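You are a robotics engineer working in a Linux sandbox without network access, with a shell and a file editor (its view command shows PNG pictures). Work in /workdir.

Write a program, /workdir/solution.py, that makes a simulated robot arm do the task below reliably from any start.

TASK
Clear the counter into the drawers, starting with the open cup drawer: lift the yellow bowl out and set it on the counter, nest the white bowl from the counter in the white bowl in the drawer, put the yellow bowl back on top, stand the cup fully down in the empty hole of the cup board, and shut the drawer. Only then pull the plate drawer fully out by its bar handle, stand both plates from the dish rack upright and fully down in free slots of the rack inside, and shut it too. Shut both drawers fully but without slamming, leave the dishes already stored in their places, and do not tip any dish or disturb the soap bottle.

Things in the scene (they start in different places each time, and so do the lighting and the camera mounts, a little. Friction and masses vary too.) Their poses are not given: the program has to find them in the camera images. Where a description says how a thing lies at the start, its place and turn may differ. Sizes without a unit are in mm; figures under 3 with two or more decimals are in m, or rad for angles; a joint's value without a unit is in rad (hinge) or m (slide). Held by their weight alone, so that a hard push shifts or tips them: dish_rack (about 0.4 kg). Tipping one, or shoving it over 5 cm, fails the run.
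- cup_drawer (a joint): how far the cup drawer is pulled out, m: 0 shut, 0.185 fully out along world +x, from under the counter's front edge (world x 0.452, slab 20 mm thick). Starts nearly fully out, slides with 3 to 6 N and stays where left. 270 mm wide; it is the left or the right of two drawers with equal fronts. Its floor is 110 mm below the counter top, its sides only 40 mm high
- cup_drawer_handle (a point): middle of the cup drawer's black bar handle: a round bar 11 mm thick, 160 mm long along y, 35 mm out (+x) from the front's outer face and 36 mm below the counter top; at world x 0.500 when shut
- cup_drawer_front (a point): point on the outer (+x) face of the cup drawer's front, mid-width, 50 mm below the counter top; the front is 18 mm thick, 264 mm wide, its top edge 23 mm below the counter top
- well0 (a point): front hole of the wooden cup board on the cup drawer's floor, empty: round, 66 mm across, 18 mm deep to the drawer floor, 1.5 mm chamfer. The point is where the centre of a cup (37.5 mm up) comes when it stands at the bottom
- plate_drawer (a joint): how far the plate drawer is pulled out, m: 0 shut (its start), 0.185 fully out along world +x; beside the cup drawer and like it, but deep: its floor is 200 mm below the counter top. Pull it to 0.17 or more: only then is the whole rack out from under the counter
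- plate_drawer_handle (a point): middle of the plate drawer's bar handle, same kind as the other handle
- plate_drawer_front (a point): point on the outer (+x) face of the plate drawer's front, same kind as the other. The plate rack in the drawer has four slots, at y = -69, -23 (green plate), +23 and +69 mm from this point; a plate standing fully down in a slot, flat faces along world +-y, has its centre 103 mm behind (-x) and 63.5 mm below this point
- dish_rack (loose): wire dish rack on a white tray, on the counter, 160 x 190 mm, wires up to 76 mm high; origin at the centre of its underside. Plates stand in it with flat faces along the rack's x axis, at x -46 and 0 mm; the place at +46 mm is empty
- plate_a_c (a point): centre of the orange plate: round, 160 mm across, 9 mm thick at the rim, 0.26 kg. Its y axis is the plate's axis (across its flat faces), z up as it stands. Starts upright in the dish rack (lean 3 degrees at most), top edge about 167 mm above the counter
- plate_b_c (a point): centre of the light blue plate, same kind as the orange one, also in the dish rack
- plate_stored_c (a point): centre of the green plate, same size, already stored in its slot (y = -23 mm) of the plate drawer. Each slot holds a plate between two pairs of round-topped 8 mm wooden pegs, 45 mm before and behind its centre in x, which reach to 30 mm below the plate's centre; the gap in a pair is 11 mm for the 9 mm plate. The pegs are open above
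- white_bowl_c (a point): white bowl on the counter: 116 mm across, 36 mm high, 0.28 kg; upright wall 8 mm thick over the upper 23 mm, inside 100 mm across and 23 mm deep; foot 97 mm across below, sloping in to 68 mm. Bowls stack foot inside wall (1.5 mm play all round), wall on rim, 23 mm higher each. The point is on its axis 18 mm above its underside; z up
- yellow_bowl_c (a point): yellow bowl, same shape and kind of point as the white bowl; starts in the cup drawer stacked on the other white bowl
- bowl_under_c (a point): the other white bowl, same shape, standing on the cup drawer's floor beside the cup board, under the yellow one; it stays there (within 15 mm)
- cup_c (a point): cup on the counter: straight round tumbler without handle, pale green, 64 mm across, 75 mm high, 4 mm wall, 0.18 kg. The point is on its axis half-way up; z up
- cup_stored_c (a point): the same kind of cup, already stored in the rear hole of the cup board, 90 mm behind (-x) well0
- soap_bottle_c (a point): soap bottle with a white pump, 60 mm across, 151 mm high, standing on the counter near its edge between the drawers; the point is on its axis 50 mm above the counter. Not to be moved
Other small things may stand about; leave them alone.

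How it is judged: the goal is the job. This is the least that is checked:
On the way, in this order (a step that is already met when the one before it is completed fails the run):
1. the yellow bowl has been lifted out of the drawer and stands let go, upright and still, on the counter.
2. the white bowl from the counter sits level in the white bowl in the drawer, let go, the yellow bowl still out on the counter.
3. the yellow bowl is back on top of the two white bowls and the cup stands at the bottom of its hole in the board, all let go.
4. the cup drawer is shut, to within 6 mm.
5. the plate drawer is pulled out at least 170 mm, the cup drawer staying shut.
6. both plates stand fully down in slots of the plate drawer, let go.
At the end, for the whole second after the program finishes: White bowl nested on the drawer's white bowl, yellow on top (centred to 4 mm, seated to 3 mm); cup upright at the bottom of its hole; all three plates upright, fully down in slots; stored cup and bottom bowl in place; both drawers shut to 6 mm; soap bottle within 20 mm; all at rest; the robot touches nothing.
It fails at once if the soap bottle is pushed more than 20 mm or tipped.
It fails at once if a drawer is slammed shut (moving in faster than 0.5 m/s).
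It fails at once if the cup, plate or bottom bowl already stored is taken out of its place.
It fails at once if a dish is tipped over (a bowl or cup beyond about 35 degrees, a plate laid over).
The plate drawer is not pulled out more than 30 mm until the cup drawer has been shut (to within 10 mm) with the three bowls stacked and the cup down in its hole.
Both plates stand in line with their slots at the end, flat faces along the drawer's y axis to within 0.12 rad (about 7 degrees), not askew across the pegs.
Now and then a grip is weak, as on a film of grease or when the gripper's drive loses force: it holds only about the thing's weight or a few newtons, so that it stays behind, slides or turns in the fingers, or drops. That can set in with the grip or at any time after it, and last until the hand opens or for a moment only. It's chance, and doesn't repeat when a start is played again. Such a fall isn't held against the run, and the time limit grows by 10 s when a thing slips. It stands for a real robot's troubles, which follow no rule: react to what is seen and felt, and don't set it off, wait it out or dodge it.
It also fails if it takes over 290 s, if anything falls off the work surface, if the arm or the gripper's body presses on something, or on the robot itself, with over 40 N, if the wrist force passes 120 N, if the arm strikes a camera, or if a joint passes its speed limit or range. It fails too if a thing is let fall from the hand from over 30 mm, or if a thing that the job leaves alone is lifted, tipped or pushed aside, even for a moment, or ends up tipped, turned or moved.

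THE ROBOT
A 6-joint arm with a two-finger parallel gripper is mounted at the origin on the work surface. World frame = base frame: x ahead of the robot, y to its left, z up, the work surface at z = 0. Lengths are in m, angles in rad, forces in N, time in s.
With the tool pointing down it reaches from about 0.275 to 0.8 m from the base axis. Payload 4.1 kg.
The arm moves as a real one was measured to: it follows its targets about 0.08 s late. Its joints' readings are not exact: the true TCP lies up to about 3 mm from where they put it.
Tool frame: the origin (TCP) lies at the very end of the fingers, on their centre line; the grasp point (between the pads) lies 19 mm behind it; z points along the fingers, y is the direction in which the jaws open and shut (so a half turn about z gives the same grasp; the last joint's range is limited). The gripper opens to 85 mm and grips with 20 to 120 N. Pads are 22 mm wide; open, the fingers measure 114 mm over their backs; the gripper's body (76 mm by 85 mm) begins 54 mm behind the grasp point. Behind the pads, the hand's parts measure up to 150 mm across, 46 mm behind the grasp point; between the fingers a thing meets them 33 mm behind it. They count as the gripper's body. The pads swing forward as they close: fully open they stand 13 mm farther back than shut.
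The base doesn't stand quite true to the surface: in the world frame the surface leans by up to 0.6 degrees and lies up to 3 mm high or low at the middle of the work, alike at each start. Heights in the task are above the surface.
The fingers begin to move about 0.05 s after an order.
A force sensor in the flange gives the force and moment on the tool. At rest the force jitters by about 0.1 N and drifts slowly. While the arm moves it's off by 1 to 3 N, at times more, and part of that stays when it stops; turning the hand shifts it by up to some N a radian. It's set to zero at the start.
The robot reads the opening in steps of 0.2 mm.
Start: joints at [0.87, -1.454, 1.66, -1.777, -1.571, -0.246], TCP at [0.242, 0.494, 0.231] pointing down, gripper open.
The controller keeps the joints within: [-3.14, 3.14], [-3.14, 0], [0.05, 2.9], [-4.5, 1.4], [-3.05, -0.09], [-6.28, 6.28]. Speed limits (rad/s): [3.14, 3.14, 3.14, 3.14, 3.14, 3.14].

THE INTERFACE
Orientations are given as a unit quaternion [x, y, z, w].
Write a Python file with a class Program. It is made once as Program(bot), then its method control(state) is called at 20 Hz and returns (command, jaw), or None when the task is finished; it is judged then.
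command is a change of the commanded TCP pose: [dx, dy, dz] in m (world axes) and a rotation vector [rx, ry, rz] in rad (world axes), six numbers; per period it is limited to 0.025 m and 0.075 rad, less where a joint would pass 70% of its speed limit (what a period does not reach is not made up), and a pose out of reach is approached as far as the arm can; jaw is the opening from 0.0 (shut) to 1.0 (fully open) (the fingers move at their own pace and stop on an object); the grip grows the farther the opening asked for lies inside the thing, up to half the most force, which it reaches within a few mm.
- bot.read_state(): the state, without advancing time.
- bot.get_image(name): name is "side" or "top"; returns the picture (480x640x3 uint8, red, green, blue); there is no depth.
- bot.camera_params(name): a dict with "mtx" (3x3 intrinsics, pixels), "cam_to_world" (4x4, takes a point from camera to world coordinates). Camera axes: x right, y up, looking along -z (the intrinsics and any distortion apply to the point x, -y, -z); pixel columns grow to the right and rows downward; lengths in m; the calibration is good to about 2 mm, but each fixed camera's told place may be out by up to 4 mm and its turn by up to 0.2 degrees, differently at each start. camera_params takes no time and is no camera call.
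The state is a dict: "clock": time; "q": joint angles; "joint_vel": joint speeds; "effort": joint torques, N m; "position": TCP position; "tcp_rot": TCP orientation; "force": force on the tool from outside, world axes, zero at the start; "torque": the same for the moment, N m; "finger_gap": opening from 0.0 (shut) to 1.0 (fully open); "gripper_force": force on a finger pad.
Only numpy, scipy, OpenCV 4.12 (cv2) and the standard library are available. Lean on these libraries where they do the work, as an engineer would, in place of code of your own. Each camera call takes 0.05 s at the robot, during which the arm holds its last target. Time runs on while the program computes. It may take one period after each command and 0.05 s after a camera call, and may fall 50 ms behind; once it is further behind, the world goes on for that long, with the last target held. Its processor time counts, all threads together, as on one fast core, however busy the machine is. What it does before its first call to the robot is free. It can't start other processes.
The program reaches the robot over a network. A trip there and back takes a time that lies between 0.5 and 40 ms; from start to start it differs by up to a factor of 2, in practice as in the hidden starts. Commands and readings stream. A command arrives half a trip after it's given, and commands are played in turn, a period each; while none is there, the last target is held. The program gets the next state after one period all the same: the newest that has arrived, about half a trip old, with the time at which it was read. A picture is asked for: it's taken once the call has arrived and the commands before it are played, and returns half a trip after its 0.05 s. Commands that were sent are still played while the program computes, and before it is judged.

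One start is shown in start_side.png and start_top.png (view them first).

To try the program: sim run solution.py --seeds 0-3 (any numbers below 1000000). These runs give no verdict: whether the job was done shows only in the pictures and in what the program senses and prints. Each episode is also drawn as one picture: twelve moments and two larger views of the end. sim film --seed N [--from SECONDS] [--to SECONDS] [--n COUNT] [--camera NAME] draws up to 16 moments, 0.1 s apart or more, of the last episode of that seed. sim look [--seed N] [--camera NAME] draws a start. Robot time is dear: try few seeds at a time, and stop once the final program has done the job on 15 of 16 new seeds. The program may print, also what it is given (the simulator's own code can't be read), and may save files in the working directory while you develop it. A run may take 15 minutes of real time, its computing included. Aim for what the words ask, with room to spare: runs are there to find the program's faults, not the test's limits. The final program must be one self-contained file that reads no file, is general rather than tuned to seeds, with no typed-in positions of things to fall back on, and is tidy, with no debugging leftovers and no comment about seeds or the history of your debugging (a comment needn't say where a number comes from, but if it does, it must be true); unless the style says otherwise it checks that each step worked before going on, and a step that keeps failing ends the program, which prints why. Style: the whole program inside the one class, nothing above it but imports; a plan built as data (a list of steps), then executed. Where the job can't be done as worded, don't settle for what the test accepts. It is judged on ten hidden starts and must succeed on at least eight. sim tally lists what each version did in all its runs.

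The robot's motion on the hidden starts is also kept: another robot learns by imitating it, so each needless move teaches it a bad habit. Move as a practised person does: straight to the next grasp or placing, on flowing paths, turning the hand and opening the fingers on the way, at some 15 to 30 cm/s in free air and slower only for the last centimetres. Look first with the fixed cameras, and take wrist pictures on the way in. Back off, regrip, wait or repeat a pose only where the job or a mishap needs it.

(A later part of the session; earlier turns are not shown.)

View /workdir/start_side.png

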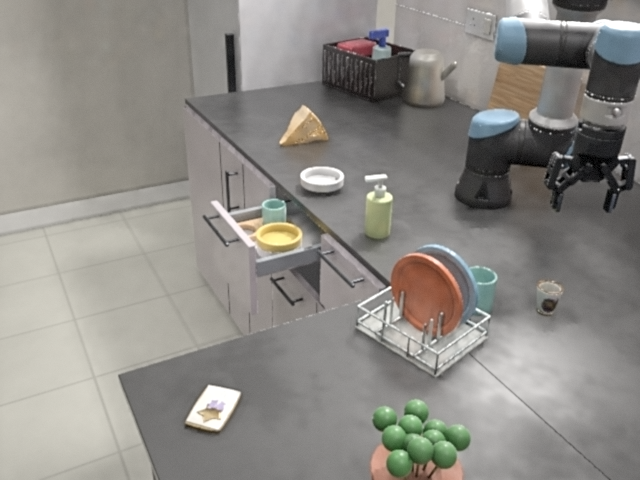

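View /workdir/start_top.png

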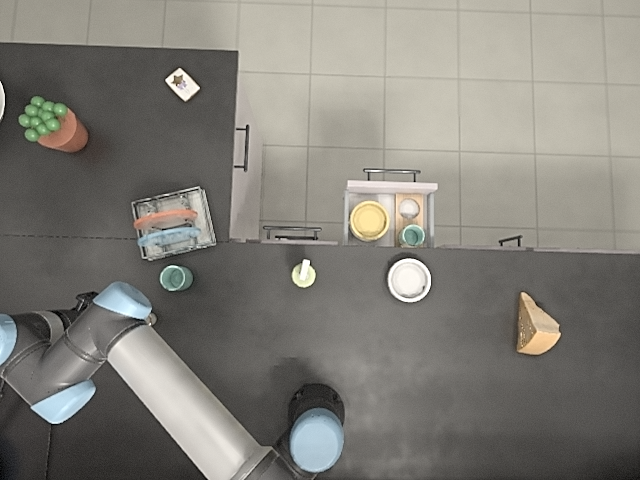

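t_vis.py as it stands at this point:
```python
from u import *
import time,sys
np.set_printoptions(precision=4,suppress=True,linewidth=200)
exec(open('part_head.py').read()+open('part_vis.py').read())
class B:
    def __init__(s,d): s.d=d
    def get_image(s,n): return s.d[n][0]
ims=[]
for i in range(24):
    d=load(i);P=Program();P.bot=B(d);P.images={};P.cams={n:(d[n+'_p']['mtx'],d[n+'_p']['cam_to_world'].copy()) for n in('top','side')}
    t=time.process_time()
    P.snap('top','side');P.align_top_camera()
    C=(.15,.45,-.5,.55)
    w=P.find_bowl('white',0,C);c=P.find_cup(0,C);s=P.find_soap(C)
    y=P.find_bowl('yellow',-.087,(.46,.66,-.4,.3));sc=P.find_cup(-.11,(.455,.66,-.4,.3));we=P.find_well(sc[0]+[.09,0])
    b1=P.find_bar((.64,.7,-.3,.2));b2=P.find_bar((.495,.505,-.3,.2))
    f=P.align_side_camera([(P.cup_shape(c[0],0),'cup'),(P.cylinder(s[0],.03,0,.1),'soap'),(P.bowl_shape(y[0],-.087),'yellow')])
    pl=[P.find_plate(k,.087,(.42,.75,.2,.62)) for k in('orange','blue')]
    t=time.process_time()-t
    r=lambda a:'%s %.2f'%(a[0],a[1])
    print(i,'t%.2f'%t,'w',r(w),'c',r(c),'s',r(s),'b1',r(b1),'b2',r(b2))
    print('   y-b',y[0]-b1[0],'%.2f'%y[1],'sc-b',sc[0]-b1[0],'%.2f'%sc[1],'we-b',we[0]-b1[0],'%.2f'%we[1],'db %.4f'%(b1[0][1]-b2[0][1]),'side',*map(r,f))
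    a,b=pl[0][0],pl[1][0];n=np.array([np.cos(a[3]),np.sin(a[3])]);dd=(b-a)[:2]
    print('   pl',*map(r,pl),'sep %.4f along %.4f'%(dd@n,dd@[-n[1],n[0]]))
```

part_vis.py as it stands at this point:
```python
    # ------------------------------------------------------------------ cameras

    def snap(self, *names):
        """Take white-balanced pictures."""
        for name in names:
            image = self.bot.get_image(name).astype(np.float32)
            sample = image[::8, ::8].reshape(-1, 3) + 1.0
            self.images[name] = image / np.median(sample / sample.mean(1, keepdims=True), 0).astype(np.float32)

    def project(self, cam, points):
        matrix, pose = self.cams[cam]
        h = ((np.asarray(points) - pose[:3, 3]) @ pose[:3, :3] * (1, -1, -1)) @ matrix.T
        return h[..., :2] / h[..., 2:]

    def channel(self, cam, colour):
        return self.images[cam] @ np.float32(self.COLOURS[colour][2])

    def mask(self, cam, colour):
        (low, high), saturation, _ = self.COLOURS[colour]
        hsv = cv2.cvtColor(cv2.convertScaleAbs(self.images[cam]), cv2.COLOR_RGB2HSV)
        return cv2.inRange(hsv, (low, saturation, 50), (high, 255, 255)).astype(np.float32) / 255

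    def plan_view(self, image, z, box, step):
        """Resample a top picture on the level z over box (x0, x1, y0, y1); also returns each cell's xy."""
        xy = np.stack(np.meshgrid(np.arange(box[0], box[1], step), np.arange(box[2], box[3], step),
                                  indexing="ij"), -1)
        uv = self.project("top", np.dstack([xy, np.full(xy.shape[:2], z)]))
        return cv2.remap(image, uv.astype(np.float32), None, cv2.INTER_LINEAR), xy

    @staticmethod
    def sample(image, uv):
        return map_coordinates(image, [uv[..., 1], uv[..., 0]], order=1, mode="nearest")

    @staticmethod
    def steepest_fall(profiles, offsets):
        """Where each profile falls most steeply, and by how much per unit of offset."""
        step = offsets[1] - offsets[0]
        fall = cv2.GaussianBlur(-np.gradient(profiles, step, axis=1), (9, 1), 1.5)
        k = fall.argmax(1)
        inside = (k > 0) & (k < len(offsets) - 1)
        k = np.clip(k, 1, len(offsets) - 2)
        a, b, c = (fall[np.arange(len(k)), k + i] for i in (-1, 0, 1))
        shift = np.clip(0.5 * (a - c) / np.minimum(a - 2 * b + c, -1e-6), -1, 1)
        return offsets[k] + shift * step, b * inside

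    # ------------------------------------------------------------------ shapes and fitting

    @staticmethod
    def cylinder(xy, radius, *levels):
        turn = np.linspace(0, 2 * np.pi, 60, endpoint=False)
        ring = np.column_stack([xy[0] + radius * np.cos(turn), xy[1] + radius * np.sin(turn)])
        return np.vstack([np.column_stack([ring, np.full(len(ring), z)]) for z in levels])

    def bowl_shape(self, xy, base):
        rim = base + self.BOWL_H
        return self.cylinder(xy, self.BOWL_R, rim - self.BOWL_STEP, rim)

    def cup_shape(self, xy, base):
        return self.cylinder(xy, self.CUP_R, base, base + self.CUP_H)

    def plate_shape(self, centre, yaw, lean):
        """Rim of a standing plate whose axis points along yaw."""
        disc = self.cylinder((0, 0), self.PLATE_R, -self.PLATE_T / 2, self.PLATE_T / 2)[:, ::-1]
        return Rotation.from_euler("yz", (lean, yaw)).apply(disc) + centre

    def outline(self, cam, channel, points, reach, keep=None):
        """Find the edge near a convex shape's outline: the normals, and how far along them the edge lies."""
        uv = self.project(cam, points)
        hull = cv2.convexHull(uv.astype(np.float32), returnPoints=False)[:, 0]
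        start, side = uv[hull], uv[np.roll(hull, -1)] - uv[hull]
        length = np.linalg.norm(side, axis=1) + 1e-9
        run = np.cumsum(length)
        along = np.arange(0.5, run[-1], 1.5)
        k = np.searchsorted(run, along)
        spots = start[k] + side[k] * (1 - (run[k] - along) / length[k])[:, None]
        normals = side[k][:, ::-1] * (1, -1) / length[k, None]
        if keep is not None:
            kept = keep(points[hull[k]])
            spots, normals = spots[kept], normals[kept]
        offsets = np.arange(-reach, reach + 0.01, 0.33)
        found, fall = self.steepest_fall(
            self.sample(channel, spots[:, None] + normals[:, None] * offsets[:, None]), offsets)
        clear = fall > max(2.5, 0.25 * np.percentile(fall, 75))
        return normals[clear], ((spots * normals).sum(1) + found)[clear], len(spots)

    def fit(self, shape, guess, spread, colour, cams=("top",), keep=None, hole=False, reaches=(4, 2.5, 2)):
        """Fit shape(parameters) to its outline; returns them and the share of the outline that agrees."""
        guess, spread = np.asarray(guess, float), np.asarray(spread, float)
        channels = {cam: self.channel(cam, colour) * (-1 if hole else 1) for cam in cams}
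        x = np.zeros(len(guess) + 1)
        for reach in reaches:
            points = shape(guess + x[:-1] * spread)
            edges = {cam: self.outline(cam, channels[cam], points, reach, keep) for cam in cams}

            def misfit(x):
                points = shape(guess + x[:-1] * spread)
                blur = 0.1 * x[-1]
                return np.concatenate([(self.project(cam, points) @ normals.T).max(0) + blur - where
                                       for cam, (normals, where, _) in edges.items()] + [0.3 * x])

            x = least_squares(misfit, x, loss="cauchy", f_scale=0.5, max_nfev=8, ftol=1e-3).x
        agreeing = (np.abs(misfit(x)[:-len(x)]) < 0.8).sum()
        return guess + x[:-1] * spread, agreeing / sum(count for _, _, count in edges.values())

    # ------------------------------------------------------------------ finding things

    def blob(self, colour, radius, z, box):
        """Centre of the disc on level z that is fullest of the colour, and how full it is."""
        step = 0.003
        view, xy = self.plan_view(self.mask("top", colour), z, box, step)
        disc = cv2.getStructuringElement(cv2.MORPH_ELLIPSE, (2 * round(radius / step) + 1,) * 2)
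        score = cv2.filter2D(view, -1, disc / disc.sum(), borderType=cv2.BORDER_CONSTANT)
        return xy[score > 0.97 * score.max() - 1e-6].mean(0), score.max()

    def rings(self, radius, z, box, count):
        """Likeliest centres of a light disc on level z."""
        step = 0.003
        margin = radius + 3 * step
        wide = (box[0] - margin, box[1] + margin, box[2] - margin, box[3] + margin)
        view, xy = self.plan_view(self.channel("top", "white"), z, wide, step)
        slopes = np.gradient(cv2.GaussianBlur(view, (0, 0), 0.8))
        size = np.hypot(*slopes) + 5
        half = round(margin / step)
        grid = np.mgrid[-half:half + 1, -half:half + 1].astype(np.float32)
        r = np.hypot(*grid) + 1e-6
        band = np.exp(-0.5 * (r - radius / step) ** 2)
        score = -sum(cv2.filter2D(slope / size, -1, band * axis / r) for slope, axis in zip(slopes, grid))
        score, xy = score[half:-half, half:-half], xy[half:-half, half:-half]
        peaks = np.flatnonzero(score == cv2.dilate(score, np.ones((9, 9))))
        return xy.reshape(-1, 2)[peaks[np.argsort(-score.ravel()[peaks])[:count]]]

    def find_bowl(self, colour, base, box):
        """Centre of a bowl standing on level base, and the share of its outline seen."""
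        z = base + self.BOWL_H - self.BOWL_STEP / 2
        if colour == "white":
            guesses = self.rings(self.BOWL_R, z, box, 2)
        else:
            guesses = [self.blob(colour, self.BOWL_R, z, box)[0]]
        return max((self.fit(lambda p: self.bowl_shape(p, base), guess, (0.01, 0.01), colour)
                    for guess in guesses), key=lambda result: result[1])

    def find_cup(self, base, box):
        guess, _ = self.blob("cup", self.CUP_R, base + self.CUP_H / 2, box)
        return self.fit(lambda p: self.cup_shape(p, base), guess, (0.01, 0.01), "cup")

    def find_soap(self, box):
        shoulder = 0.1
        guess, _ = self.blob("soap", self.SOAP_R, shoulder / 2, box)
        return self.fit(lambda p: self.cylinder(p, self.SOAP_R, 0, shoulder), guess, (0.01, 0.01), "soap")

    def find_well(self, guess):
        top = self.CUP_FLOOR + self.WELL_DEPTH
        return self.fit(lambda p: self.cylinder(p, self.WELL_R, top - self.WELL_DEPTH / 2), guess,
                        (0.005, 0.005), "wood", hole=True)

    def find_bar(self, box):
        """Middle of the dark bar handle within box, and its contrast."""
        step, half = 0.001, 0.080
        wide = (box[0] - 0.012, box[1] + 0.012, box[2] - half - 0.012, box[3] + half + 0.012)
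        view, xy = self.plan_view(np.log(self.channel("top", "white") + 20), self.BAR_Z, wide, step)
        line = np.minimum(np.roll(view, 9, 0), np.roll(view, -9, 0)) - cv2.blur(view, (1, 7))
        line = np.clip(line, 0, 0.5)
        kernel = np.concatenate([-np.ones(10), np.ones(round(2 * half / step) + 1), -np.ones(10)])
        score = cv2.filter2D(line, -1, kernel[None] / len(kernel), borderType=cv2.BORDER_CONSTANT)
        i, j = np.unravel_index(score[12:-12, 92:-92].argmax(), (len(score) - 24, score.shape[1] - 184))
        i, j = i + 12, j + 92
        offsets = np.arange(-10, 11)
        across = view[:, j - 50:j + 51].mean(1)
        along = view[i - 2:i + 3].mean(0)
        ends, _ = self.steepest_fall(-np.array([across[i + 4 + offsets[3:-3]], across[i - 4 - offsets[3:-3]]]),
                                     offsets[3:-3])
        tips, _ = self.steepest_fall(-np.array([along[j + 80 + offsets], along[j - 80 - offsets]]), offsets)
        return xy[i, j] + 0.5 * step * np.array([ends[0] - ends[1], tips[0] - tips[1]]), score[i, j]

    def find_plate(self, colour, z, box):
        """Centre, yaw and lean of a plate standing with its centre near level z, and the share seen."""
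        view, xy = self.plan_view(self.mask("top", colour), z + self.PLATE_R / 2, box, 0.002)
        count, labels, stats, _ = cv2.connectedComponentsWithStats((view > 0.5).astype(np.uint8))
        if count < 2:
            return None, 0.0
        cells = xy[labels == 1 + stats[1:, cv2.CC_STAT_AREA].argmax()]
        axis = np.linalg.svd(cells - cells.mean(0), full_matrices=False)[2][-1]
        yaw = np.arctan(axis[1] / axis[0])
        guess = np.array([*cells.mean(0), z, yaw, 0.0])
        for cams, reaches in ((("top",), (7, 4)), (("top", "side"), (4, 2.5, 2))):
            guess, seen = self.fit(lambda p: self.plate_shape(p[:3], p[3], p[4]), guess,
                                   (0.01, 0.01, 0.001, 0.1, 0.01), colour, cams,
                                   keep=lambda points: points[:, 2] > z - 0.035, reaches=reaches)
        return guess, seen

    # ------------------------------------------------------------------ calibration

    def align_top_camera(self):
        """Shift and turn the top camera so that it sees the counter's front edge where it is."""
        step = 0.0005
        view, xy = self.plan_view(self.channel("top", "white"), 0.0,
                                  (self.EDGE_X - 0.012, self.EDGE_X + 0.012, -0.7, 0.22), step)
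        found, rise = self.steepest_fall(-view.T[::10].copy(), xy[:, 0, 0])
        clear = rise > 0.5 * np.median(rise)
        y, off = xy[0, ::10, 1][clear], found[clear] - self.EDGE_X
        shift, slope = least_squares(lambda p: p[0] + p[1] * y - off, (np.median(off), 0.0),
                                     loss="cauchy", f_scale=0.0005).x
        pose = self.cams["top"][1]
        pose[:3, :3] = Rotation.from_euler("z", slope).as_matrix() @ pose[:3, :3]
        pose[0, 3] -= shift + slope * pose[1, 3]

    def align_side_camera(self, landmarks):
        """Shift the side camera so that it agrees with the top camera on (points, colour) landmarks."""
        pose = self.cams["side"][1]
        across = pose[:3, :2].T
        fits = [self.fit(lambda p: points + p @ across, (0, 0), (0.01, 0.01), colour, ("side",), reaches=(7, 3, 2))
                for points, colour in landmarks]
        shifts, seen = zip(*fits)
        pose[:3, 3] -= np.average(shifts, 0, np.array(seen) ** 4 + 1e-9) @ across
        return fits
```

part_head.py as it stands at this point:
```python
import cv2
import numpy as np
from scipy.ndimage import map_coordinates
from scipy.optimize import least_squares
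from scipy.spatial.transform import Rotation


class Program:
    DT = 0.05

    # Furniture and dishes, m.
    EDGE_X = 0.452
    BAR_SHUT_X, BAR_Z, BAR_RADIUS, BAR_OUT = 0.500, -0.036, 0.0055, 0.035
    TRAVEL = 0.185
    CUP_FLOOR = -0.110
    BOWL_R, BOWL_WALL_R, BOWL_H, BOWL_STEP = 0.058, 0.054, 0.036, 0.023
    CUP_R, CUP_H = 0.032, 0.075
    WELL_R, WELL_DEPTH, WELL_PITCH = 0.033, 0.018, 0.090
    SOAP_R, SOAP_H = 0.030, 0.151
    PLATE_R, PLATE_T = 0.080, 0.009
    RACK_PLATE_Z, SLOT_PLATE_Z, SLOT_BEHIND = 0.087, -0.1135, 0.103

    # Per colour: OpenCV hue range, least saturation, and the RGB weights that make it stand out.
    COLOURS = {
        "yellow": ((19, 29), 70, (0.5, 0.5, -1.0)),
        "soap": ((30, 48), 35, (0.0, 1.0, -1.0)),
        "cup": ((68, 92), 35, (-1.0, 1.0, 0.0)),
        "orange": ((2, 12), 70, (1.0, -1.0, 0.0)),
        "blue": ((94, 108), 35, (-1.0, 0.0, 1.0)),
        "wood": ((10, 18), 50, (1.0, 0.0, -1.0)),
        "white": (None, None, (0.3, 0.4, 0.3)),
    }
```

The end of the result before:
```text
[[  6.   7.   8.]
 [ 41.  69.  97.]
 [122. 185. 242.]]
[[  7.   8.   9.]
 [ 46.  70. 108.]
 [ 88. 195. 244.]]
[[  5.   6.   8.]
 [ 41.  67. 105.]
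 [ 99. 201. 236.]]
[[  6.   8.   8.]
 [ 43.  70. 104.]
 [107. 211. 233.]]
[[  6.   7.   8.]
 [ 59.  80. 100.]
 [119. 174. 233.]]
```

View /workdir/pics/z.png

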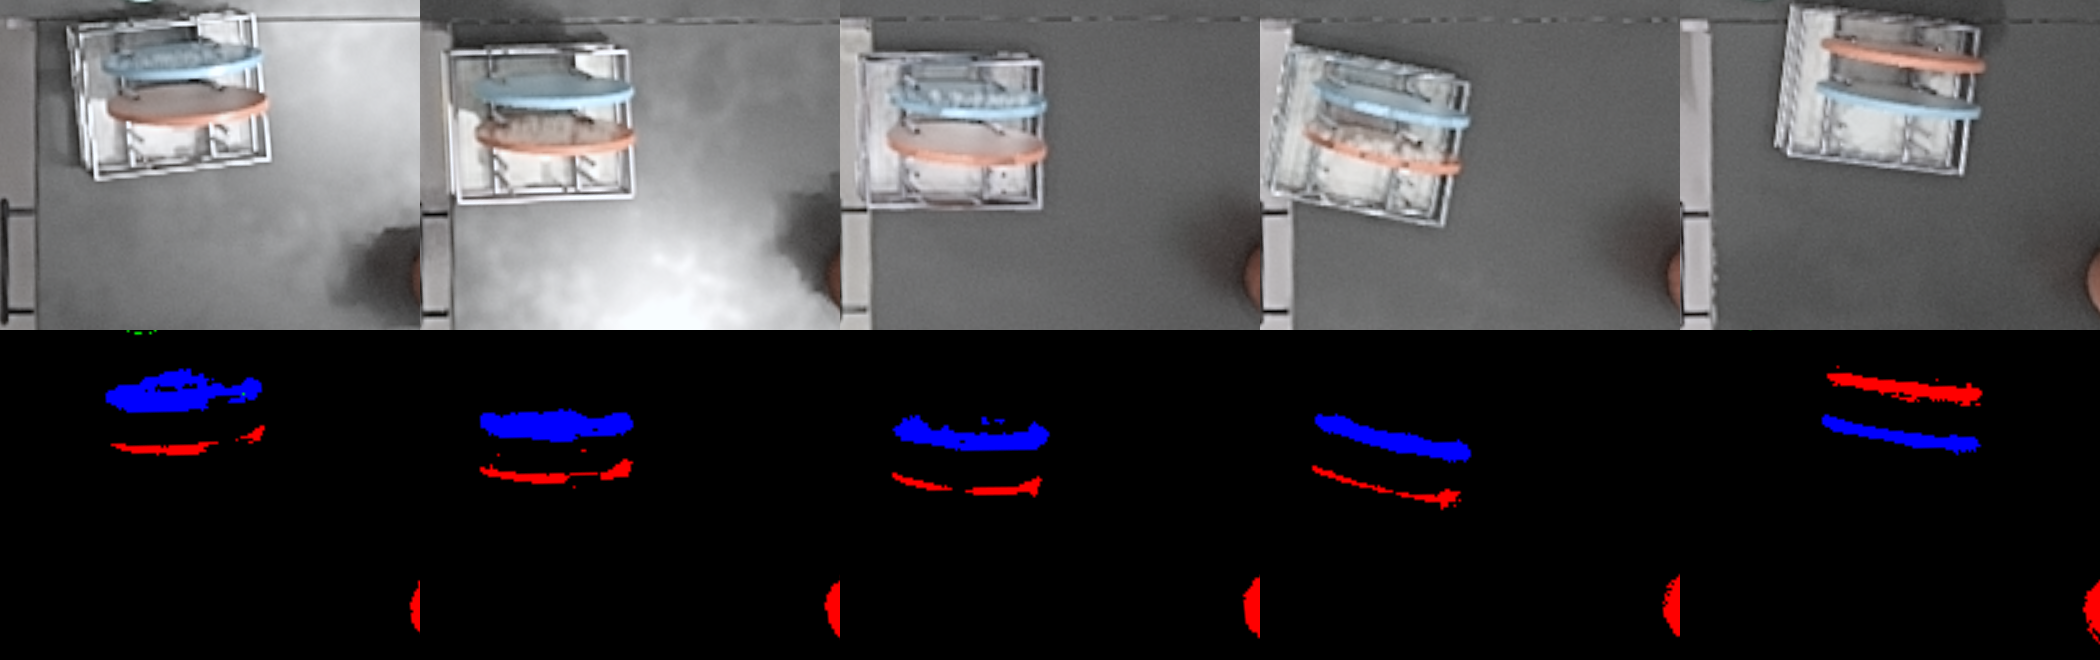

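```bash
cd /workdir; python3 - <<'E'
s=open('part_vis.py').read()
a=s.index('    def find_plate');b=s.index('    # ------------------------------------------------------------------ calibration')
s=s[:a]+'''    def find_plate(self, colour, z, box, yaws, cams=("top", "side")):
        """Centre, yaw and lean of a plate standing with its centre near level z, and the share seen."""
        strength = {cam: cv2.blur(self.channel(cam, colour) * self.mask(cam, colour), (3, 3)) for cam in cams}
        view, xy = self.plan_view(strength["top"], z + self.PLATE_R, box, 0.004)
        cells = xy.reshape(-1, 2)[np.argsort(-view.ravel())[:500]]
        turn = np.linspace(-1.7, 1.7, 13)
        arcs = (self.PLATE_R - 0.003) * np.stack(np.broadcast_arrays(
            -np.outer(np.sin(yaws), np.sin(turn)), np.outer(np.cos(yaws), np.sin(turn)), np.cos(turn)), -1)
        points = np.column_stack([cells, np.full(len(cells), z)])[:, None, None] + arcs
        score = sum(np.sqrt(np.abs(self.sample(strength[cam], self.project(cam, points)))).mean(2) for cam in cams)
        i, j = np.unravel_index(score.argmax(), score.shape)
        return self.fit(lambda p: self.plate_shape(p[:3], p[3], p[4]), (*cells[i], z, yaws[j], 0.0),
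                        (0.01, 0.01, 0.001, 0.1, 0.01), colour, cams,
                        keep=lambda points: points[:, 2] > z - 0.035, reaches=(5, 3, 2))

'''+s[b:]
s=s.replace('''    def rings(self, radius, z, box, count):
        """Likeliest centres of a light disc on level z."""''','''    def rings(self, image, radius, z, box, count):
        """Likeliest centres of a disc on level z that is lighter than its surround in a top picture."""''')
s=s.replace('self.plan_view(self.channel("top", "white"), z, wide, step)\n        slopes','self.plan_view(image, z, wide, step)\n        slopes')
s=s.replace('self.rings(self.BOWL_R','self.rings(self.channel("top", colour), self.BOWL_R')
a=s.index('    def find_well');b=s.index('    def find_bar')
s=s[:a]+'''    def find_well(self, box):
        z = self.CUP_FLOOR + 0.75 * self.WELL_DEPTH
        guess = self.rings(-self.channel("top", "wood"), self.WELL_R, z, box, 1)[0]
        return self.fit(lambda p: self.cylinder(p, self.WELL_R, z), guess, (0.005, 0.005), "wood", hole=True)

'''+s[b:]
open('part_vis.py','w').write(s)
s=open('part_head.py').read().replace('((2, 12), 70','((2, 12), 45');open('part_head.py','w').write(s)
s=open('t_vis.py').read().replace("P.find_well(sc[0]+[.09,0])","P.find_well((sc[0][0]+.06,sc[0][0]+.12,sc[0][1]-.03,sc[0][1]+.03))").replace("(.42,.75,.2,.62))","(.35,.75,.2,.62),np.arange(-.9,.91,.1))")
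open('t_vis.py','w').write(s)
E
python3 t_vis.py > o.txt; grep ' pl ' o.txt; grep -o 'we-b.*db' o.txt | paste - - - ; grep -o ' t0....' o.txt | tr -d '\n'
```

```text
   pl [ 0.5174  0.425   0.0937  0.0088 -0.0096] 0.66 [0.5619 0.4246 0.0914 0.017  0.0088] 0.92 sep 0.0445 along -0.0007
   pl [ 0.5034  0.4135  0.0896 -0.2282 -0.0082] 0.81 [ 0.5472  0.4021  0.0882 -0.2344 -0.0039] 0.89 sep 0.0453 along -0.0011
   pl [ 0.5313  0.3995  0.0934  0.1247 -0.0016] 0.72 [ 0.4859  0.3929  0.0911  0.1232 -0.0137] 0.73 sep -0.0459 along -0.0009
   pl [0.5618 0.3448 0.088  0.0463 0.0073] 0.95 [ 0.517   0.3438  0.0886  0.0478 -0.013 ] 0.78 sep -0.0448 along 0.0011
   pl [ 0.5728  0.337   0.0888 -0.0053 -0.0021] 0.91 [ 0.5255  0.3357  0.0878 -0.0006  0.0078] 0.81 sep -0.0472 along -0.0016
   pl [ 0.578   0.3339  0.0904  0.1904 -0.0081] 0.93 [0.5324 0.3246 0.0898 0.1785 0.0019] 0.80 sep -0.0466 along -0.0005
   pl [ 0.5703  0.3748  0.0933 -0.0429 -0.0012] 0.95 [ 0.5231  0.3764  0.0917 -0.0473  0.003 ] 0.83 sep -0.0472 along -0.0004
   pl [0.5696 0.3323 0.092  0.0086 0.0012] 0.86 [ 0.525   0.3322  0.0933  0.0097 -0.0134] 0.72 sep -0.0445 along 0.0002
   pl [ 0.5639  0.3435  0.0878 -0.1614 -0.0056] 0.88 [ 0.5161  0.3491  0.087  -0.1624  0.0151] 0.75 sep -0.0480 along -0.0022
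   pl [ 0.5142  0.4351  0.0979 -0.0063 -0.0129] 0.92 [ 0.4669  0.4333  0.0961 -0.0127  0.0026] 0.78 sep -0.0472 along -0.0020
   pl [ 0.4761  0.4236  0.0883 -0.2532 -0.0075] 0.93 [ 0.4293  0.4344  0.0892 -0.2524  0.0021] 0.78 sep -0.0480 along -0.0012
   pl [0.5225 0.351  0.0939 0.0517 0.0034] 0.73 [0.5672 0.3523 0.0913 0.0423 0.0049] 0.82 sep 0.0448 along -0.0010
   pl [0.5359 0.428  0.0993 0.0229 0.0017] 0.21 [ 0.4882  0.426   0.0939 -0.0069 -0.0011] 0.68 sep -0.0477 along -0.0009
   pl [0.536  0.3472 0.0929 0.2531 0.0037] 0.83 [0.5812 0.359  0.0933 0.2597 0.0044] 0.85 sep 0.0467 along 0.0001
   pl [ 0.5263  0.3682  0.0895 -0.2301 -0.0126] 0.84 [ 0.5703  0.3582  0.0902 -0.2398  0.0016] 0.87 sep 0.0451 along 0.0003
   pl [0.5448 0.4688 0.0933 0.5917 0.004 ] 0.96 [0.5054 0.4421 0.0912 0.5882 0.0141] 0.73 sep -0.0476 along -0.0002
   pl [ 0.5253  0.353   0.0882 -0.0526 -0.0231] 0.76 [ 0.5705  0.3513  0.0902 -0.0528 -0.004 ] 0.93 sep 0.0452 along 0.0007
   pl [ 0.5694  0.3592  0.0906  0.16   -0.0143] 0.96 [ 0.5237  0.3509  0.0902  0.1604 -0.003 ] 0.80 sep -0.0464 along -0.0009
   pl [ 0.5754  0.3325  0.0882 -0.1908  0.0031] 0.94 [ 0.5302  0.3414  0.0892 -0.179   0.0044] 0.78 sep -0.0460 along 0.0001
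   pl [0.5754 0.3585 0.0874 0.0125 0.0021] 0.83 [ 0.5313  0.3584  0.0884  0.0275 -0.0111] 0.77 sep -0.0441 along 0.0004
   pl [ 0.5663  0.336   0.0913  0.0534 -0.0015] 0.89 [0.5204 0.3322 0.0923 0.0678 0.0034] 0.72 sep -0.0460 along -0.0014
   pl [ 0.5661  0.3373  0.0882 -0.0201  0.0069] 0.86 [ 0.5208  0.3373  0.0887 -0.0106 -0.0022] 0.81 sep -0.0453 along -0.0009
   pl [ 0.5764  0.3924  0.0911  0.2341 -0.004 ] 0.89 [0.532  0.3806 0.0918 0.2391 0.0024] 0.76 sep -0.0459 along -0.0012
   pl [ 0.4811  0.4392  0.0892 -0.1123 -0.0171] 0.83 [ 0.5292  0.4372  0.096  -0.0852 -0.0106] 0.87 sep 0.0481 along 0.0034
we-b [-0.1004 -0.0633] 0.54 db	we-b [-0.1006 -0.0757] 0.73 db	we-b [-0.1017 -0.0651] 0.38 db
we-b [-0.1015 -0.0621] 0.82 db	we-b [-0.1013 -0.0635] 0.87 db	we-b [-0.1001 -0.0664] 0.78 db
we-b [-0.0998 -0.0788] 0.65 db	we-b [-0.0987 -0.0642] 0.60 db	we-b [-0.1011 -0.0806] 0.49 db
we-b [-0.1007 -0.0482] 0.62 db	we-b [-0.1015 -0.055 ] 0.84 db	we-b [-0.1035 -0.0464] 0.76 db
we-b [-0.1006 -0.0632] 0.78 db	we-b [-0.0966 -0.0618] 0.80 db	we-b [-0.1006 -0.0651] 0.49 db
we-b [-0.0975 -0.0631] 0.82 db	we-b [-0.1006 -0.0648] 0.69 db	we-b [-0.1007 -0.0623] 0.61 db
we-b [-0.1012 -0.064 ] 0.89 db	we-b [-0.1004 -0.0639] 0.91 db	we-b [-0.1013 -0.0748] 0.69 db
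we-b [-0.1014 -0.0646] 0.58 db	we-b [-0.1009 -0.0637] 0.41 db	we-b [-0.0994 -0.0638] 0.71 db
 t0.23  t0.14  t0.14  t0.14  t0.13  t0.14  t0.14  t0.13  t0.14  t0.14  t0.14  t0.14  t0.14  t0.15  t0.14  t0.14  t0.14  t0.14  t0.13  t0.13  t0.14  t0.15  t0.14  t0.15
```

```bash
cd /workdir; python3 - <<'E'
s=open('part_vis.py').read()
s=s.replace('''        line = np.minimum(np.roll(view, 9, 0), np.roll(view, -9, 0)) - cv2.blur(view, (1, 7))
        line = np.clip(line, 0, 0.5)
''','''        line = np.clip(np.roll(view, -10, 0) - cv2.blur(view, (1, 9)), 0, 0.6)
''')
s=s.replace("offsets[3:-3]], across[i - 4 - offsets[3:-3]]]),\n                                     offsets[3:-3])","offsets], across[i - 4 - offsets]]), offsets)").replace("offsets = np.arange(-10, 11)","offsets = np.arange(-7, 8)")
open('part_vis.py','w').write(s)
E
python3 t_vis.py > o.txt; grep -o 'b1 .*' o.txt > a; grep -o 'y-b.*side' o.txt | paste a -
```

```text
b1 [ 0.6801 -0.2053] 0.50 b2 [0.5013 0.0858] 0.43	y-b [-0.1431  0.062 ] 0.82 sc-b [-0.1884 -0.0661] 0.76 we-b [-0.1004 -0.0634] 0.54 db -0.2911 side
b1 [0.68   0.0859] 0.49 b2 [ 0.5004 -0.1915] 0.51	y-b [-0.1421  0.0576] 0.82 sc-b [-0.1875 -0.0645] 0.40 we-b [-0.1006 -0.0649] 0.73 db 0.2774 side
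b1 [ 0.6814 -0.2049] 0.51 b2 [0.5015 0.08  ] 0.35	y-b [-0.1456  0.0605] 0.78 sc-b [-0.1891 -0.0674] 0.85 we-b [-0.1017 -0.0647] 0.38 db -0.2849 side
b1 [0.6815 0.0716] 0.42 b2 [ 0.5011 -0.2111] 0.51	y-b [-0.1464  0.0611] 0.63 sc-b [-0.1893 -0.0624] 0.69 we-b [-0.1015 -0.0621] 0.82 db 0.2826 side
b1 [ 0.6801 -0.2033] 0.51 b2 [0.5036 0.0821] 0.31	y-b [-0.142   0.0601] 0.79 sc-b [-0.1883 -0.0669] 0.74 we-b [-0.1013 -0.0638] 0.87 db -0.2855 side
b1 [0.6801 0.0747] 0.50 b2 [ 0.5005 -0.2015] 0.51	y-b [-0.1452  0.0636] 0.71 sc-b [-0.189  -0.0624] 0.74 we-b [-0.1001 -0.0625] 0.78 db 0.2762 side
b1 [0.6834 0.0887] 0.45 b2 [ 0.5011 -0.2079] 0.46	y-b [-0.1455  0.0554] 0.82 sc-b [-0.1929 -0.0702] 0.73 we-b [-0.1025 -0.07  ] 0.65 db 0.2966 side
b1 [0.6798 0.0773] 0.50 b2 [ 0.5008 -0.201 ] 0.51	y-b [-0.14    0.0619] 0.88 sc-b [-0.1871 -0.0657] 0.73 we-b [-0.0987 -0.0648] 0.60 db 0.2782 side
b1 [0.68  0.084] 0.50 b2 [ 0.503  -0.2011] 0.24	y-b [-0.1455  0.062 ] 0.64 sc-b [-0.19   -0.0664] 0.74 we-b [-0.1011 -0.0647] 0.49 db 0.2851 side
b1 [0.6809 0.0828] 0.47 b2 [ 0.5007 -0.2045] 0.51	y-b [-0.1442  0.0597] 0.75 sc-b [-0.1901 -0.0632] 0.72 we-b [-0.1007 -0.063 ] 0.62 db 0.2874 side
b1 [0.68   0.0745] 0.37 b2 [ 0.5003 -0.2078] 0.46	y-b [-0.1451  0.0691] 0.83 sc-b [-0.1891 -0.059 ] 0.80 we-b [-0.1016 -0.0587] 0.84 db 0.2823 side
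b1 [ 0.6825 -0.2049] 0.34 b2 [0.5038 0.0755] 0.36	y-b [-0.1433  0.0627] 0.80 sc-b [-0.1918 -0.0666] 0.70 we-b [-0.1037 -0.0634] 0.76 db -0.2804 side
b1 [ 0.6796 -0.1968] 0.51 b2 [0.5007 0.0824] 0.50	y-b [-0.1417  0.0606] 0.71 sc-b [-0.1882 -0.0672] 0.65 we-b [-0.1006 -0.0632] 0.78 db -0.2792 side
b1 [0.6768 0.0745] 0.30 b2 [ 0.501 -0.203] 0.35	y-b [-0.1387  0.067 ] 0.82 sc-b [-0.1848 -0.0619] 0.76 we-b [-0.0966 -0.0618] 0.80 db 0.2776 side
b1 [ 0.6792 -0.2009] 0.51 b2 [0.5004 0.0859] 0.50	y-b [-0.1414  0.0595] 0.77 sc-b [-0.1793 -0.0809] 0.56 we-b [-0.1006 -0.0656] 0.49 db -0.2868 side
b1 [ 0.6774 -0.198 ] 0.49 b2 [0.5004 0.0851] 0.51	y-b [-0.1452  0.0659] 0.65 sc-b [-0.1765 -0.0807] 0.52 we-b [-0.0982 -0.0632] 0.82 db -0.2831 side
b1 [0.6807 0.0789] 0.51 b2 [ 0.5003 -0.2087] 0.48	y-b [-0.1462  0.0626] 0.90 sc-b [-0.1884 -0.0658] 0.76 we-b [-0.1006 -0.0653] 0.69 db 0.2876 side
b1 [ 0.6799 -0.2011] 0.51 b2 [0.5007 0.0787] 0.38	y-b [-0.1428  0.0582] 0.86 sc-b [-0.1889 -0.0679] 0.80 we-b [-0.1007 -0.0652] 0.61 db -0.2799 side
b1 [ 0.68   -0.1985] 0.51 b2 [0.5005 0.0871] 0.50	y-b [-0.1434  0.0599] 0.83 sc-b [-0.1889 -0.067 ] 0.74 we-b [-0.1012 -0.0644] 0.89 db -0.2856 side
b1 [0.6804 0.0822] 0.51 b2 [ 0.5005 -0.1963] 0.45	y-b [-0.144   0.0627] 0.89 sc-b [-0.1875 -0.0655] 0.78 we-b [-0.1004 -0.0643] 0.91 db 0.2785 side
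b1 [0.6788 0.0782] 0.48 b2 [ 0.5019 -0.2092] 0.25	y-b [-0.1432  0.0606] 0.89 sc-b [-0.1897 -0.0671] 0.71 we-b [-0.1013 -0.0667] 0.69 db 0.2874 side
b1 [ 0.6814 -0.1982] 0.51 b2 [0.4987 0.0767] 0.36	y-b [-0.1407  0.0619] 0.78 sc-b [-0.1895 -0.0662] 0.74 we-b [-0.1014 -0.0642] 0.58 db -0.2749 side
b1 [ 0.6806 -0.2074] 0.51 b2 [0.4981 0.084 ] 0.24	y-b [-0.1438  0.061 ] 0.88 sc-b [-0.1893 -0.0664] 0.65 we-b [-0.1008 -0.0642] 0.41 db -0.2914 side
b1 [0.6784 0.0827] 0.51 b2 [ 0.4982 -0.2044] 0.50	y-b [-0.1395  0.0591] 0.83 sc-b [-0.1859 -0.0685] 0.78 we-b [-0.0983 -0.0674] 0.71 db 0.2872 side
```

```bash
cd /workdir; cat > part_mot.py <<'E'
    # ------------------------------------------------------------------ motion
    # A pose is (x, y, z, yaw, tilt, gap): yaw 0 has the jaws along y; tilt leans the wrist towards +x.

    @staticmethod
    def orientation(yaw, tilt):
        yaw, tilt = np.broadcast_arrays(yaw, tilt)
        return Rotation.from_euler("xzy", np.stack([np.full(yaw.shape, np.pi), yaw, tilt], -1))

    @staticmethod
    def jaw_axis(yaw):
        return np.array([-np.sin(yaw), np.cos(yaw)])

    def nearest_yaw(self, yaw, near=None):
        """The half turn of yaw that lies closest to near (by default the hand's)."""
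        near = self.pose[3] if near is None else near
        return near + (yaw - near + np.pi / 2) % np.pi - np.pi / 2

    @property
    def gap(self):
        return self.state["finger_gap"] * self.OPENING

    def wait(self, seconds):
        for _ in range(round(seconds / self.DT)):
            yield

    def trajectory(self, waypoints, speed, start_speed, end_speed, slow_end):
        """Poses, one per period, along the waypoints with their corners rounded."""
        metric = np.array([1, 1, 1, 0.2, 0.2, 0.01])
        points = [self.pose]
        for point in waypoints:
            if np.linalg.norm((point - points[-1]) * metric) > 1e-5:
                points.append(np.asarray(point, float))
        if len(points) < 2:
            return []
        legs = np.diff(points, axis=0)
        lengths = np.linalg.norm(legs * metric, axis=1)
        room = lengths / 2
        room[[0, -1]] = 0.95 * lengths[[0, -1]]
        t = np.linspace(0, 1, 16)[:, None]
        path = [points[0][None]]
        for i, corner in enumerate(points[1:-1]):
            before = corner - legs[i] * min(room[i], self.BLEND) / lengths[i]
            after = corner + legs[i + 1] * min(room[i + 1], self.BLEND) / lengths[i + 1]
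            path.append((1 - t) ** 2 * before + 2 * t * (1 - t) * corner + t ** 2 * after)
        path = np.vstack(path + [points[-1][None]])
        run = np.append(0, np.cumsum(np.linalg.norm(np.diff(path, axis=0) * metric, axis=1)))
        s, ds = np.linspace(0, run[-1], max(8, round(run[-1] / 0.002)), retstep=True)
        path = np.column_stack([np.interp(s, run, column) for column in path.T])
        bend = np.linalg.norm(np.gradient(np.gradient(path[:, :3], ds, axis=0), ds, axis=0), axis=1)
        v2 = np.minimum(speed ** 2, 1.3 * self.ACCELERATION / (bend + 1e-6))
        v2[s > s[-1] - slow_end] = np.minimum(v2[s > s[-1] - slow_end], self.NEAR_SPEED ** 2)
        v2[[0, -1]] = start_speed ** 2, end_speed ** 2
        ramp = 2 * self.ACCELERATION * s
        v2 = np.minimum.accumulate(v2 - ramp) + ramp
        v = np.sqrt(np.abs(np.minimum.accumulate((v2 + ramp)[::-1])[::-1] - ramp))
        clock = np.append(0, np.cumsum(2 * ds / (v[1:] + v[:-1])))
        ticks = np.linspace(0, clock[-1], int(np.ceil(clock[-1] / self.DT)) + 1)[1:]
        return np.column_stack([np.interp(ticks, clock, column) for column in path.T])

    def follow(self, waypoints, speed=None, start_speed=0.0, end_speed=0.0, slow_end=0.0, stop=None):
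        """Move through the waypoints; returns False if stop() cut the move short."""
        for pose in self.trajectory(waypoints, speed or self.SPEED, start_speed, end_speed, slow_end):
            if stop and stop():
                return False
            self.pose = pose
            yield
        return True

    def shifted(self, dx=0.0, dy=0.0, dz=0.0, gap=None):
        pose = self.pose + (dx, dy, dz, 0, 0, 0)
        pose[5] = pose[5] if gap is None else gap
        return pose

E
cat > exp1.py <<'E'
    OPENING=0.085; SPEED=0.28; NEAR_SPEED=0.07; ACCELERATION=0.8; BLEND=0.04
    def __init__(self, bot):
        self.bot=bot; self.state=bot.read_state(); self.images={}
        self.cams={n:(np.array(p['mtx']),np.array(p['cam_to_world'])) for n in('top','side') for p in [bot.camera_params(n)]}
        R=Rotation.from_quat(self.state['tcp_rot']).as_matrix()
        self.pose=np.array([*self.state['position'],np.arctan2(R[1,0],R[0,0]),0,.085]); self.sent=self.pose.copy()
        self.log=[];self.pics=[];self.tag='';self.g=self.run()
    def control(self,state):
        self.state=state
        try: next(self.g)
        except StopIteration:
            import pickle;pickle.dump(dict(log=self.log,pics=self.pics,cams=self.cams),open('/workdir/data/exp.pkl','wb'));return None
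        self.log.append((self.tag,self.pose.copy(),state))
        r=(self.orientation(*self.pose[3:5])*self.orientation(*self.sent[3:5]).inv()).as_rotvec()
        c=np.r_[self.pose[:3]-self.sent[:3],r];self.sent=self.pose.copy()
        return c,float(np.clip(self.pose[5]/.085,0,1))
    def pic(self,n):
        self.snap('top','side');self.pics.append((n,self.pose.copy(),self.state,dict(self.images)))
    def go(self,p,z,**k):
        a=self.pose.copy();a[2]=z;b=np.array(p,float);b[2]=z
        yield from self.follow([a,b,np.array(p,float)],slow_end=.02,**k)
    def grip(self,n):
        self.tag='grip '+n;self.pose=self.shifted(gap=0);yield from self.wait(1.0);self.pic('grip '+n);print(n,'gap',self.gap,self.state['gripper_force'],self.state['force'])
        self.tag='carry '+n
    def down(self,n,d,v=.015,f=8,ax=(0,0,-1)):
        self.tag='down '+n;yield from self.wait(.3);self.pic('above '+n);f0=self.state['force'].copy();ax=np.array(ax)
        for i in range(int(d/v/.05)):
            self.pose=self.shifted(*(ax*v*.05));yield
            F=self.state['force']-f0
            if -F@ax>f or np.linalg.norm(F)>25:break
        print(n,'t',self.state['clock'],'contact',self.state['position'],F)
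        yield from self.wait(.3);print('   ',self.state['position'],self.state['force']-f0)
    def rel(self,n,g):
        self.tag='rel '+n;self.pose=self.shifted(gap=g);yield from self.wait(.6);self.pic('rel '+n);self.tag='free'
    def run(self):
        np.set_printoptions(precision=4,suppress=True)
        self.pic('start');self.align_top_camera()
        C=(.15,.45,-.5,.55)
        w=self.find_bowl('white',0,C)[0];c=self.find_cup(0,C)[0];s=self.find_soap(C)[0]
        y=self.find_bowl('yellow',-.087,(.46,.66,-.4,.3))[0];we=self.find_well((y[0],y[0]+.09,y[1]-.16,y[1]-.09))[0]
        b1=self.find_bar((.64,.7,-.3,.2))[0];b2=self.find_bar((.495,.505,-.3,.2))[0]
        self.align_side_camera([(self.cup_shape(c,0),'cup'),(self.cylinder(s,.03,0,.1),'soap'),(self.bowl_shape(y,-.087),'yellow')])
        pl=[self.find_plate(k,.087,(.35,.75,.2,.62),np.arange(-.9,.91,.1))[0] for k in('orange','blue')]
        print(w,c,s,y,we,b1,b2,pl)
        r=.0534;spot=np.array([.36,.18])
        yield from self.go([y[0],y[1]-r,-.051-.016,0,0,.034],.23)
        yield from self.grip('y1');yield from self.go([spot[0],spot[1]-r,.03,0,0,0],.21);yield from self.down('y1',.02);yield from self.rel('y1',.03)
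        yield from self.go([w[0],w[1]-r,.02,0,0,.034],.21);yield from self.grip('w')
        q=self.find_bowl('yellow',0,C);print('yellow seen',q,spot)
        print('under',self.find_bowl('white',-.11,(y[0]-.02,y[0]+.02,y[1]-.02,y[1]+.02)),y)
        yield from self.go([y[0],y[1]-r,-.067+.02,0,0,0],.21);yield from self.down('w',.03);yield from self.rel('w',.03)
        yield from self.go([spot[0],spot[1]-r,.02,0,0,.034],.21);yield from self.grip('y2')
        yield from self.go([y[0]+.004,y[1]-r,-.044+.02,0,0,0],.21);yield from self.down('y2',.03);yield from self.rel('y2',.03)
        yield from self.go([*c,.042,0,0,.085],.21);yield from self.grip('c')
        yield from self.go([*we,-.068+.026,0,0,0],.23);yield from self.down('c',.035);yield from self.rel('c',.08)
        yield from self.go([b1[0]+.03,b1[1],-.048,0,0,0.0],.03);self.tag='push'
        yield from self.follow([self.shifted(dx=.535-self.pose[0])],speed=.12);yield from self.down('shut',.03,f=15,ax=(-1,0,0))
        yield from self.follow([self.shifted(dx=.03)]);self.tag='free'
        yield from self.follow([self.shifted(dx=.02,dz=.06),[.55,b2[1],.02,np.pi/2,.26,.028],[.497+.012,b2[1],-.002,np.pi/2,.26,.028],[.497,b2[1],-.047,np.pi/2,.26,.028]],slow_end=.02)
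        yield from self.grip('h');yield from self.follow([self.shifted(dx=.172)],speed=.15);yield from self.down('pull',.025,f=12,ax=(1,0,0));yield from self.rel('h',.028)
        for k,p in enumerate(pl):
            yield from self.go([p[0],p[1],.167-.027,np.pi/2+p[3],0,.032],.22);yield from self.grip('p%d'%k)
            yield from self.go([.545,b2[1]+(.023,.069)[k],-.0605+.05,0,0,0],.33);yield from self.down('p%d'%k,.06,v=.02);yield from self.rel('p%d'%k,.026)
        yield from self.go([.4,.45,.25,0,0,.05],.25);yield from self.wait(.3);self.pic('end')
E
cat part_head.py part_vis.py part_mot.py exp1.py > dev.py; time sim run dev.py --seeds 2
```

```text
seed 2: stopped at 87.29 s: the program stopped with an error, or used up its computing time (87.29 s, 0.13 s of it while the program computed)
  peaks (forces smoothed over 0.04 s; joint_speed as a share of its limit): {'wrist_N': 35.62, 'joint_speed': 0.3}
  printed:
    Traceback (most recent call last):
      File "/workdir/dev.py", line 329, in control
        try: next(self.g)
             ~~~~^^^^^^^^
    StopIteration
    
    During handling of the above exception, another exception occurred:
    
    Traceback (most recent call last):
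      File "/workdir/dev.py", line 331, in control
        import pickle;pickle.dump(dict(log=self.log,pics=self.pics,cams=self.cams),open('/workdir/data/exp.pkl','wb'));return None
                      ~~~~~~~~~~~^^^^^^^^^^^^^^^^^^^^^^^^^^^^^^^^^^^^^^^^^^^^^^^^^^^^^^^^^^^^^^^^^^^^^^^^^^^^^^^^^^^^^
    OSError: [Errno 27] File too large
    [ 0.3641 -0.2753] [0.3939 0.3574] [0.3646 0.0281] [ 0.5362 -0.1438] [ 0.5798 -0.2696] [ 0.6814 -0.2049] [0.5015 0.08  ] [array([0.5314, 0.4001, 0.0948, 0.1339, 0.0008]), array([ 0.4858,  0.3934,  0.0918,  0.1216, -0.0112])]
    y1 gap 0.007034894613583138 57.729287766851485 [-0.246  -1.0261  1.1286]
    y1 t 10.425 contact [0.3603 0.1265 0.0224] [-2.6733 -2.2873 16.6385]
        [0.361  0.1264 0.0219] [-4.1062 -3.002  24.7349]
    w gap 0.007034894613583138 58.01904933876358 [-1.0967 -0.71    2.1194]
    yellow seen (array([0.3626, 0.1835]), np.float64(0.5978260869565217)) [0.36 0.18]
    under (array([ 0.5376, -0.1444]), np.float64(0.9878048780487805)) [ 0.5362 -0.1438]
    w t 20.925 contact [ 0.5362 -0.1973 -0.0659] [-3.4731  0.0652 13.3786]
        [ 0.5368 -0.1978 -0.0663] [-2.9455  0.1032 17.2936]
    y2 gap 0.007405152224824356 57.7661236259155 [-1.1164 -1.1023  2.5678]
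    y2 t 32.175 contact [ 0.54   -0.1972 -0.0468] [-3.1333 -0.0394 11.4921]
        [ 0.5408 -0.1976 -0.047 ] [-2.0202  0.812  17.1579]
    c gap 0.06294379391100703 64.1683991253376 [-0.9022 -1.1723  6.6016]
    c t 44.5333 contact [ 0.58   -0.2696 -0.0557] [-0.7979  1.8295 11.5326]
        [ 0.5805 -0.2698 -0.0559] [-2.1003  3.7922 17.3852]
    shut t 50.75 contact [ 0.5162 -0.2049 -0.0478] [ 16.8023  -2.2503 -12.5075]
        [ 0.5159 -0.2049 -0.0477] [ 26.7885  -3.8413 -19.5944]
    h gap 0.008886182669789229 61.6747784614563 [-0.0277  0.4202  3.7841]
    pull t 57.9667 contact [ 0.6816  0.0803 -0.0466] [-12.0596  -0.8926   6.4435]
        [ 0.6818  0.0803 -0.0466] [-20.3511  -1.0701  10.8776]
    p0 gap 0.008145667447306793 59.00350749492645 [0.5092 0.8571 1.1679]
    p0 t 70.3167 contact [ 0.5451  0.1038 -0.0608] [ 1.1109  6.1915 10.8735]
        [ 0.546   0.1038 -0.0615] [ 2.7477  5.9337 14.454 ]
    p1 gap 0.008145667447306793 58.74336361885071 [-0.6845  0.6     1.175 ]
    p1 t 82.9167 contact [ 0.5451  0.1498 -0.0608] [0.1925 5.4099 9.5587]
        [ 0.546   0.1498 -0.0615] [ 2.1113  5.3501 12.5434]
seed 2 drawn, picture: /workdir/pics/film_27_2.png
1 run

real	2m38.282s
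user	0m0.028s
sys	0m0.009s
```

View /workdir/pics/film_27_2.png

```bash
cd /workdir; ls -la data/exp.pkl; python3 -c "import matplotlib; print(matplotlib.__version__)"; python3 - <<'E'
import pickle,io
# recover what was written before the size limit
class U(pickle._Unpickler): pass
u=U(open('data/exp.pkl','rb'))
try:u.load()
except Exception as e:print(repr(e))
def desc(x,d=0):
    return type(x).__name__,len(x) if hasattr(x,'__len__') else ''
for m in u.metastack+[u.stack]: print([desc(x) for x in m][:12])
log=u.metastack[1][1];pics=[x for x in u.metastack[2] if isinstance(x,tuple)]
pickle.dump(dict(log=log,pics=pics),open('data/exp1.pkl','wb'));print(len(log),[p[0] for p in pics])
E
```

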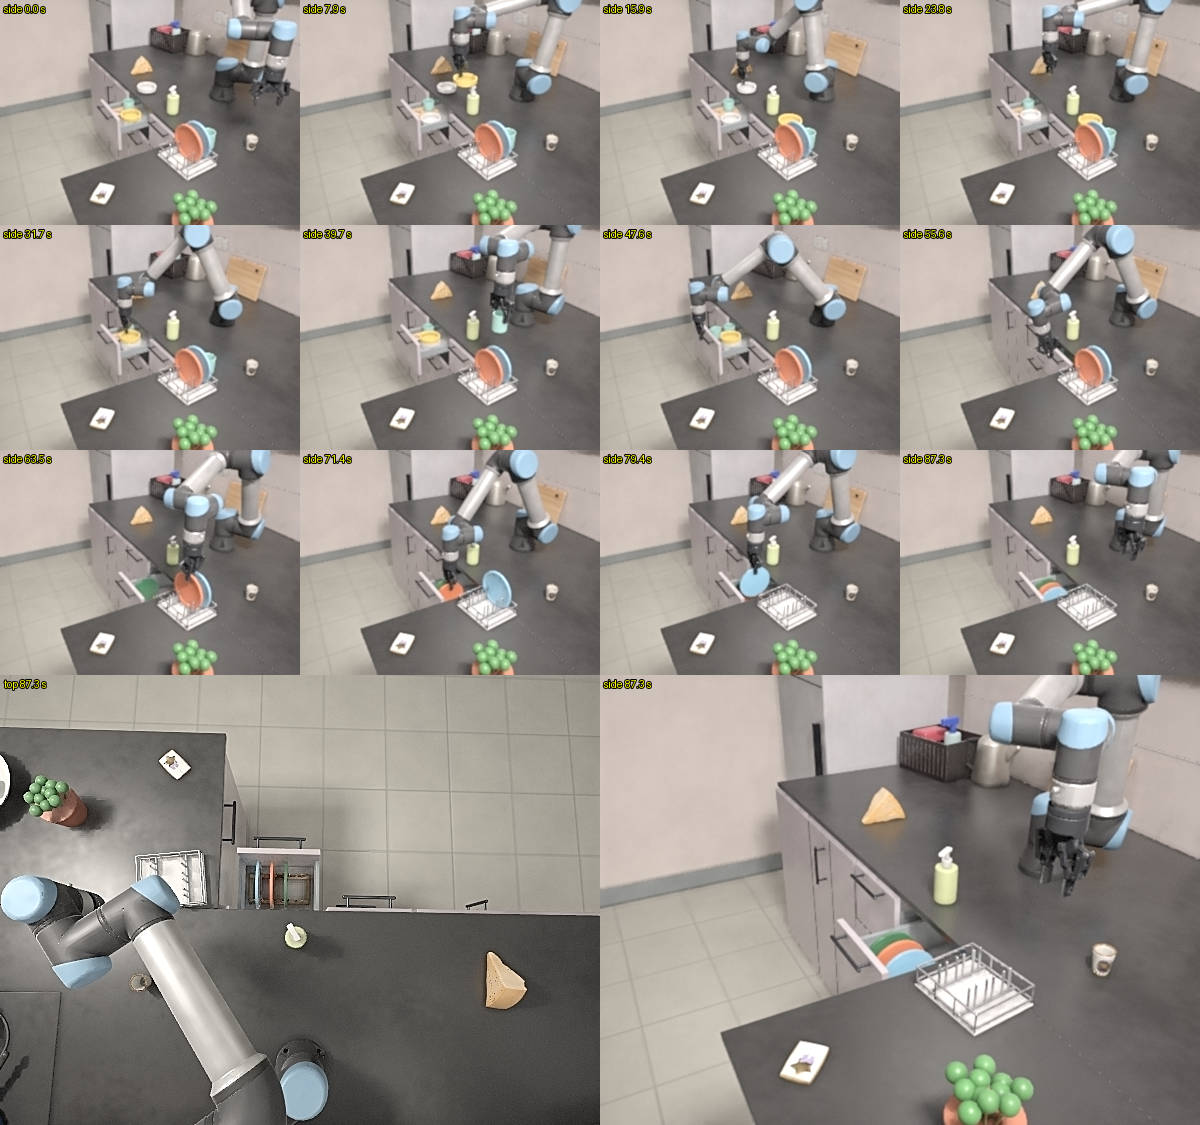

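```text
-rw-r--r-- 1 agent agent 67108864 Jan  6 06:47 data/exp.pkl
EOFError()
[('dict', 0)]
[('str', 3), ('list', 1679), ('str', 4), ('list', 0)]
[('tuple', 4), ('tuple', 4), ('tuple', 4), ('tuple', 4), ('tuple', 4), ('tuple', 4), ('tuple', 4), ('tuple', 4)]
[('str', 8), ('ndarray', 6), ('dict', 10), ('dict', 0)]
[('str', 3), ('ndarray', 480), ('str', 4), ('ndarray', 0)]
[('int', ''), ('tuple', 3), ('Float32DType', 0), ('bool', ''), ('bytes', 3440586)]
1679 ['start', 'grip y1', 'above y1', 'rel y1', 'grip w', 'above w', 'rel w', 'grip y2']
Traceback (most recent call last):
  File "<string>", line 1, in <module>
    import matplotlib; print(matplotlib.__version__)
    ^^^^^^^^^^^^^^^^^
ModuleNotFoundError: No module named 'matplotlib'
```

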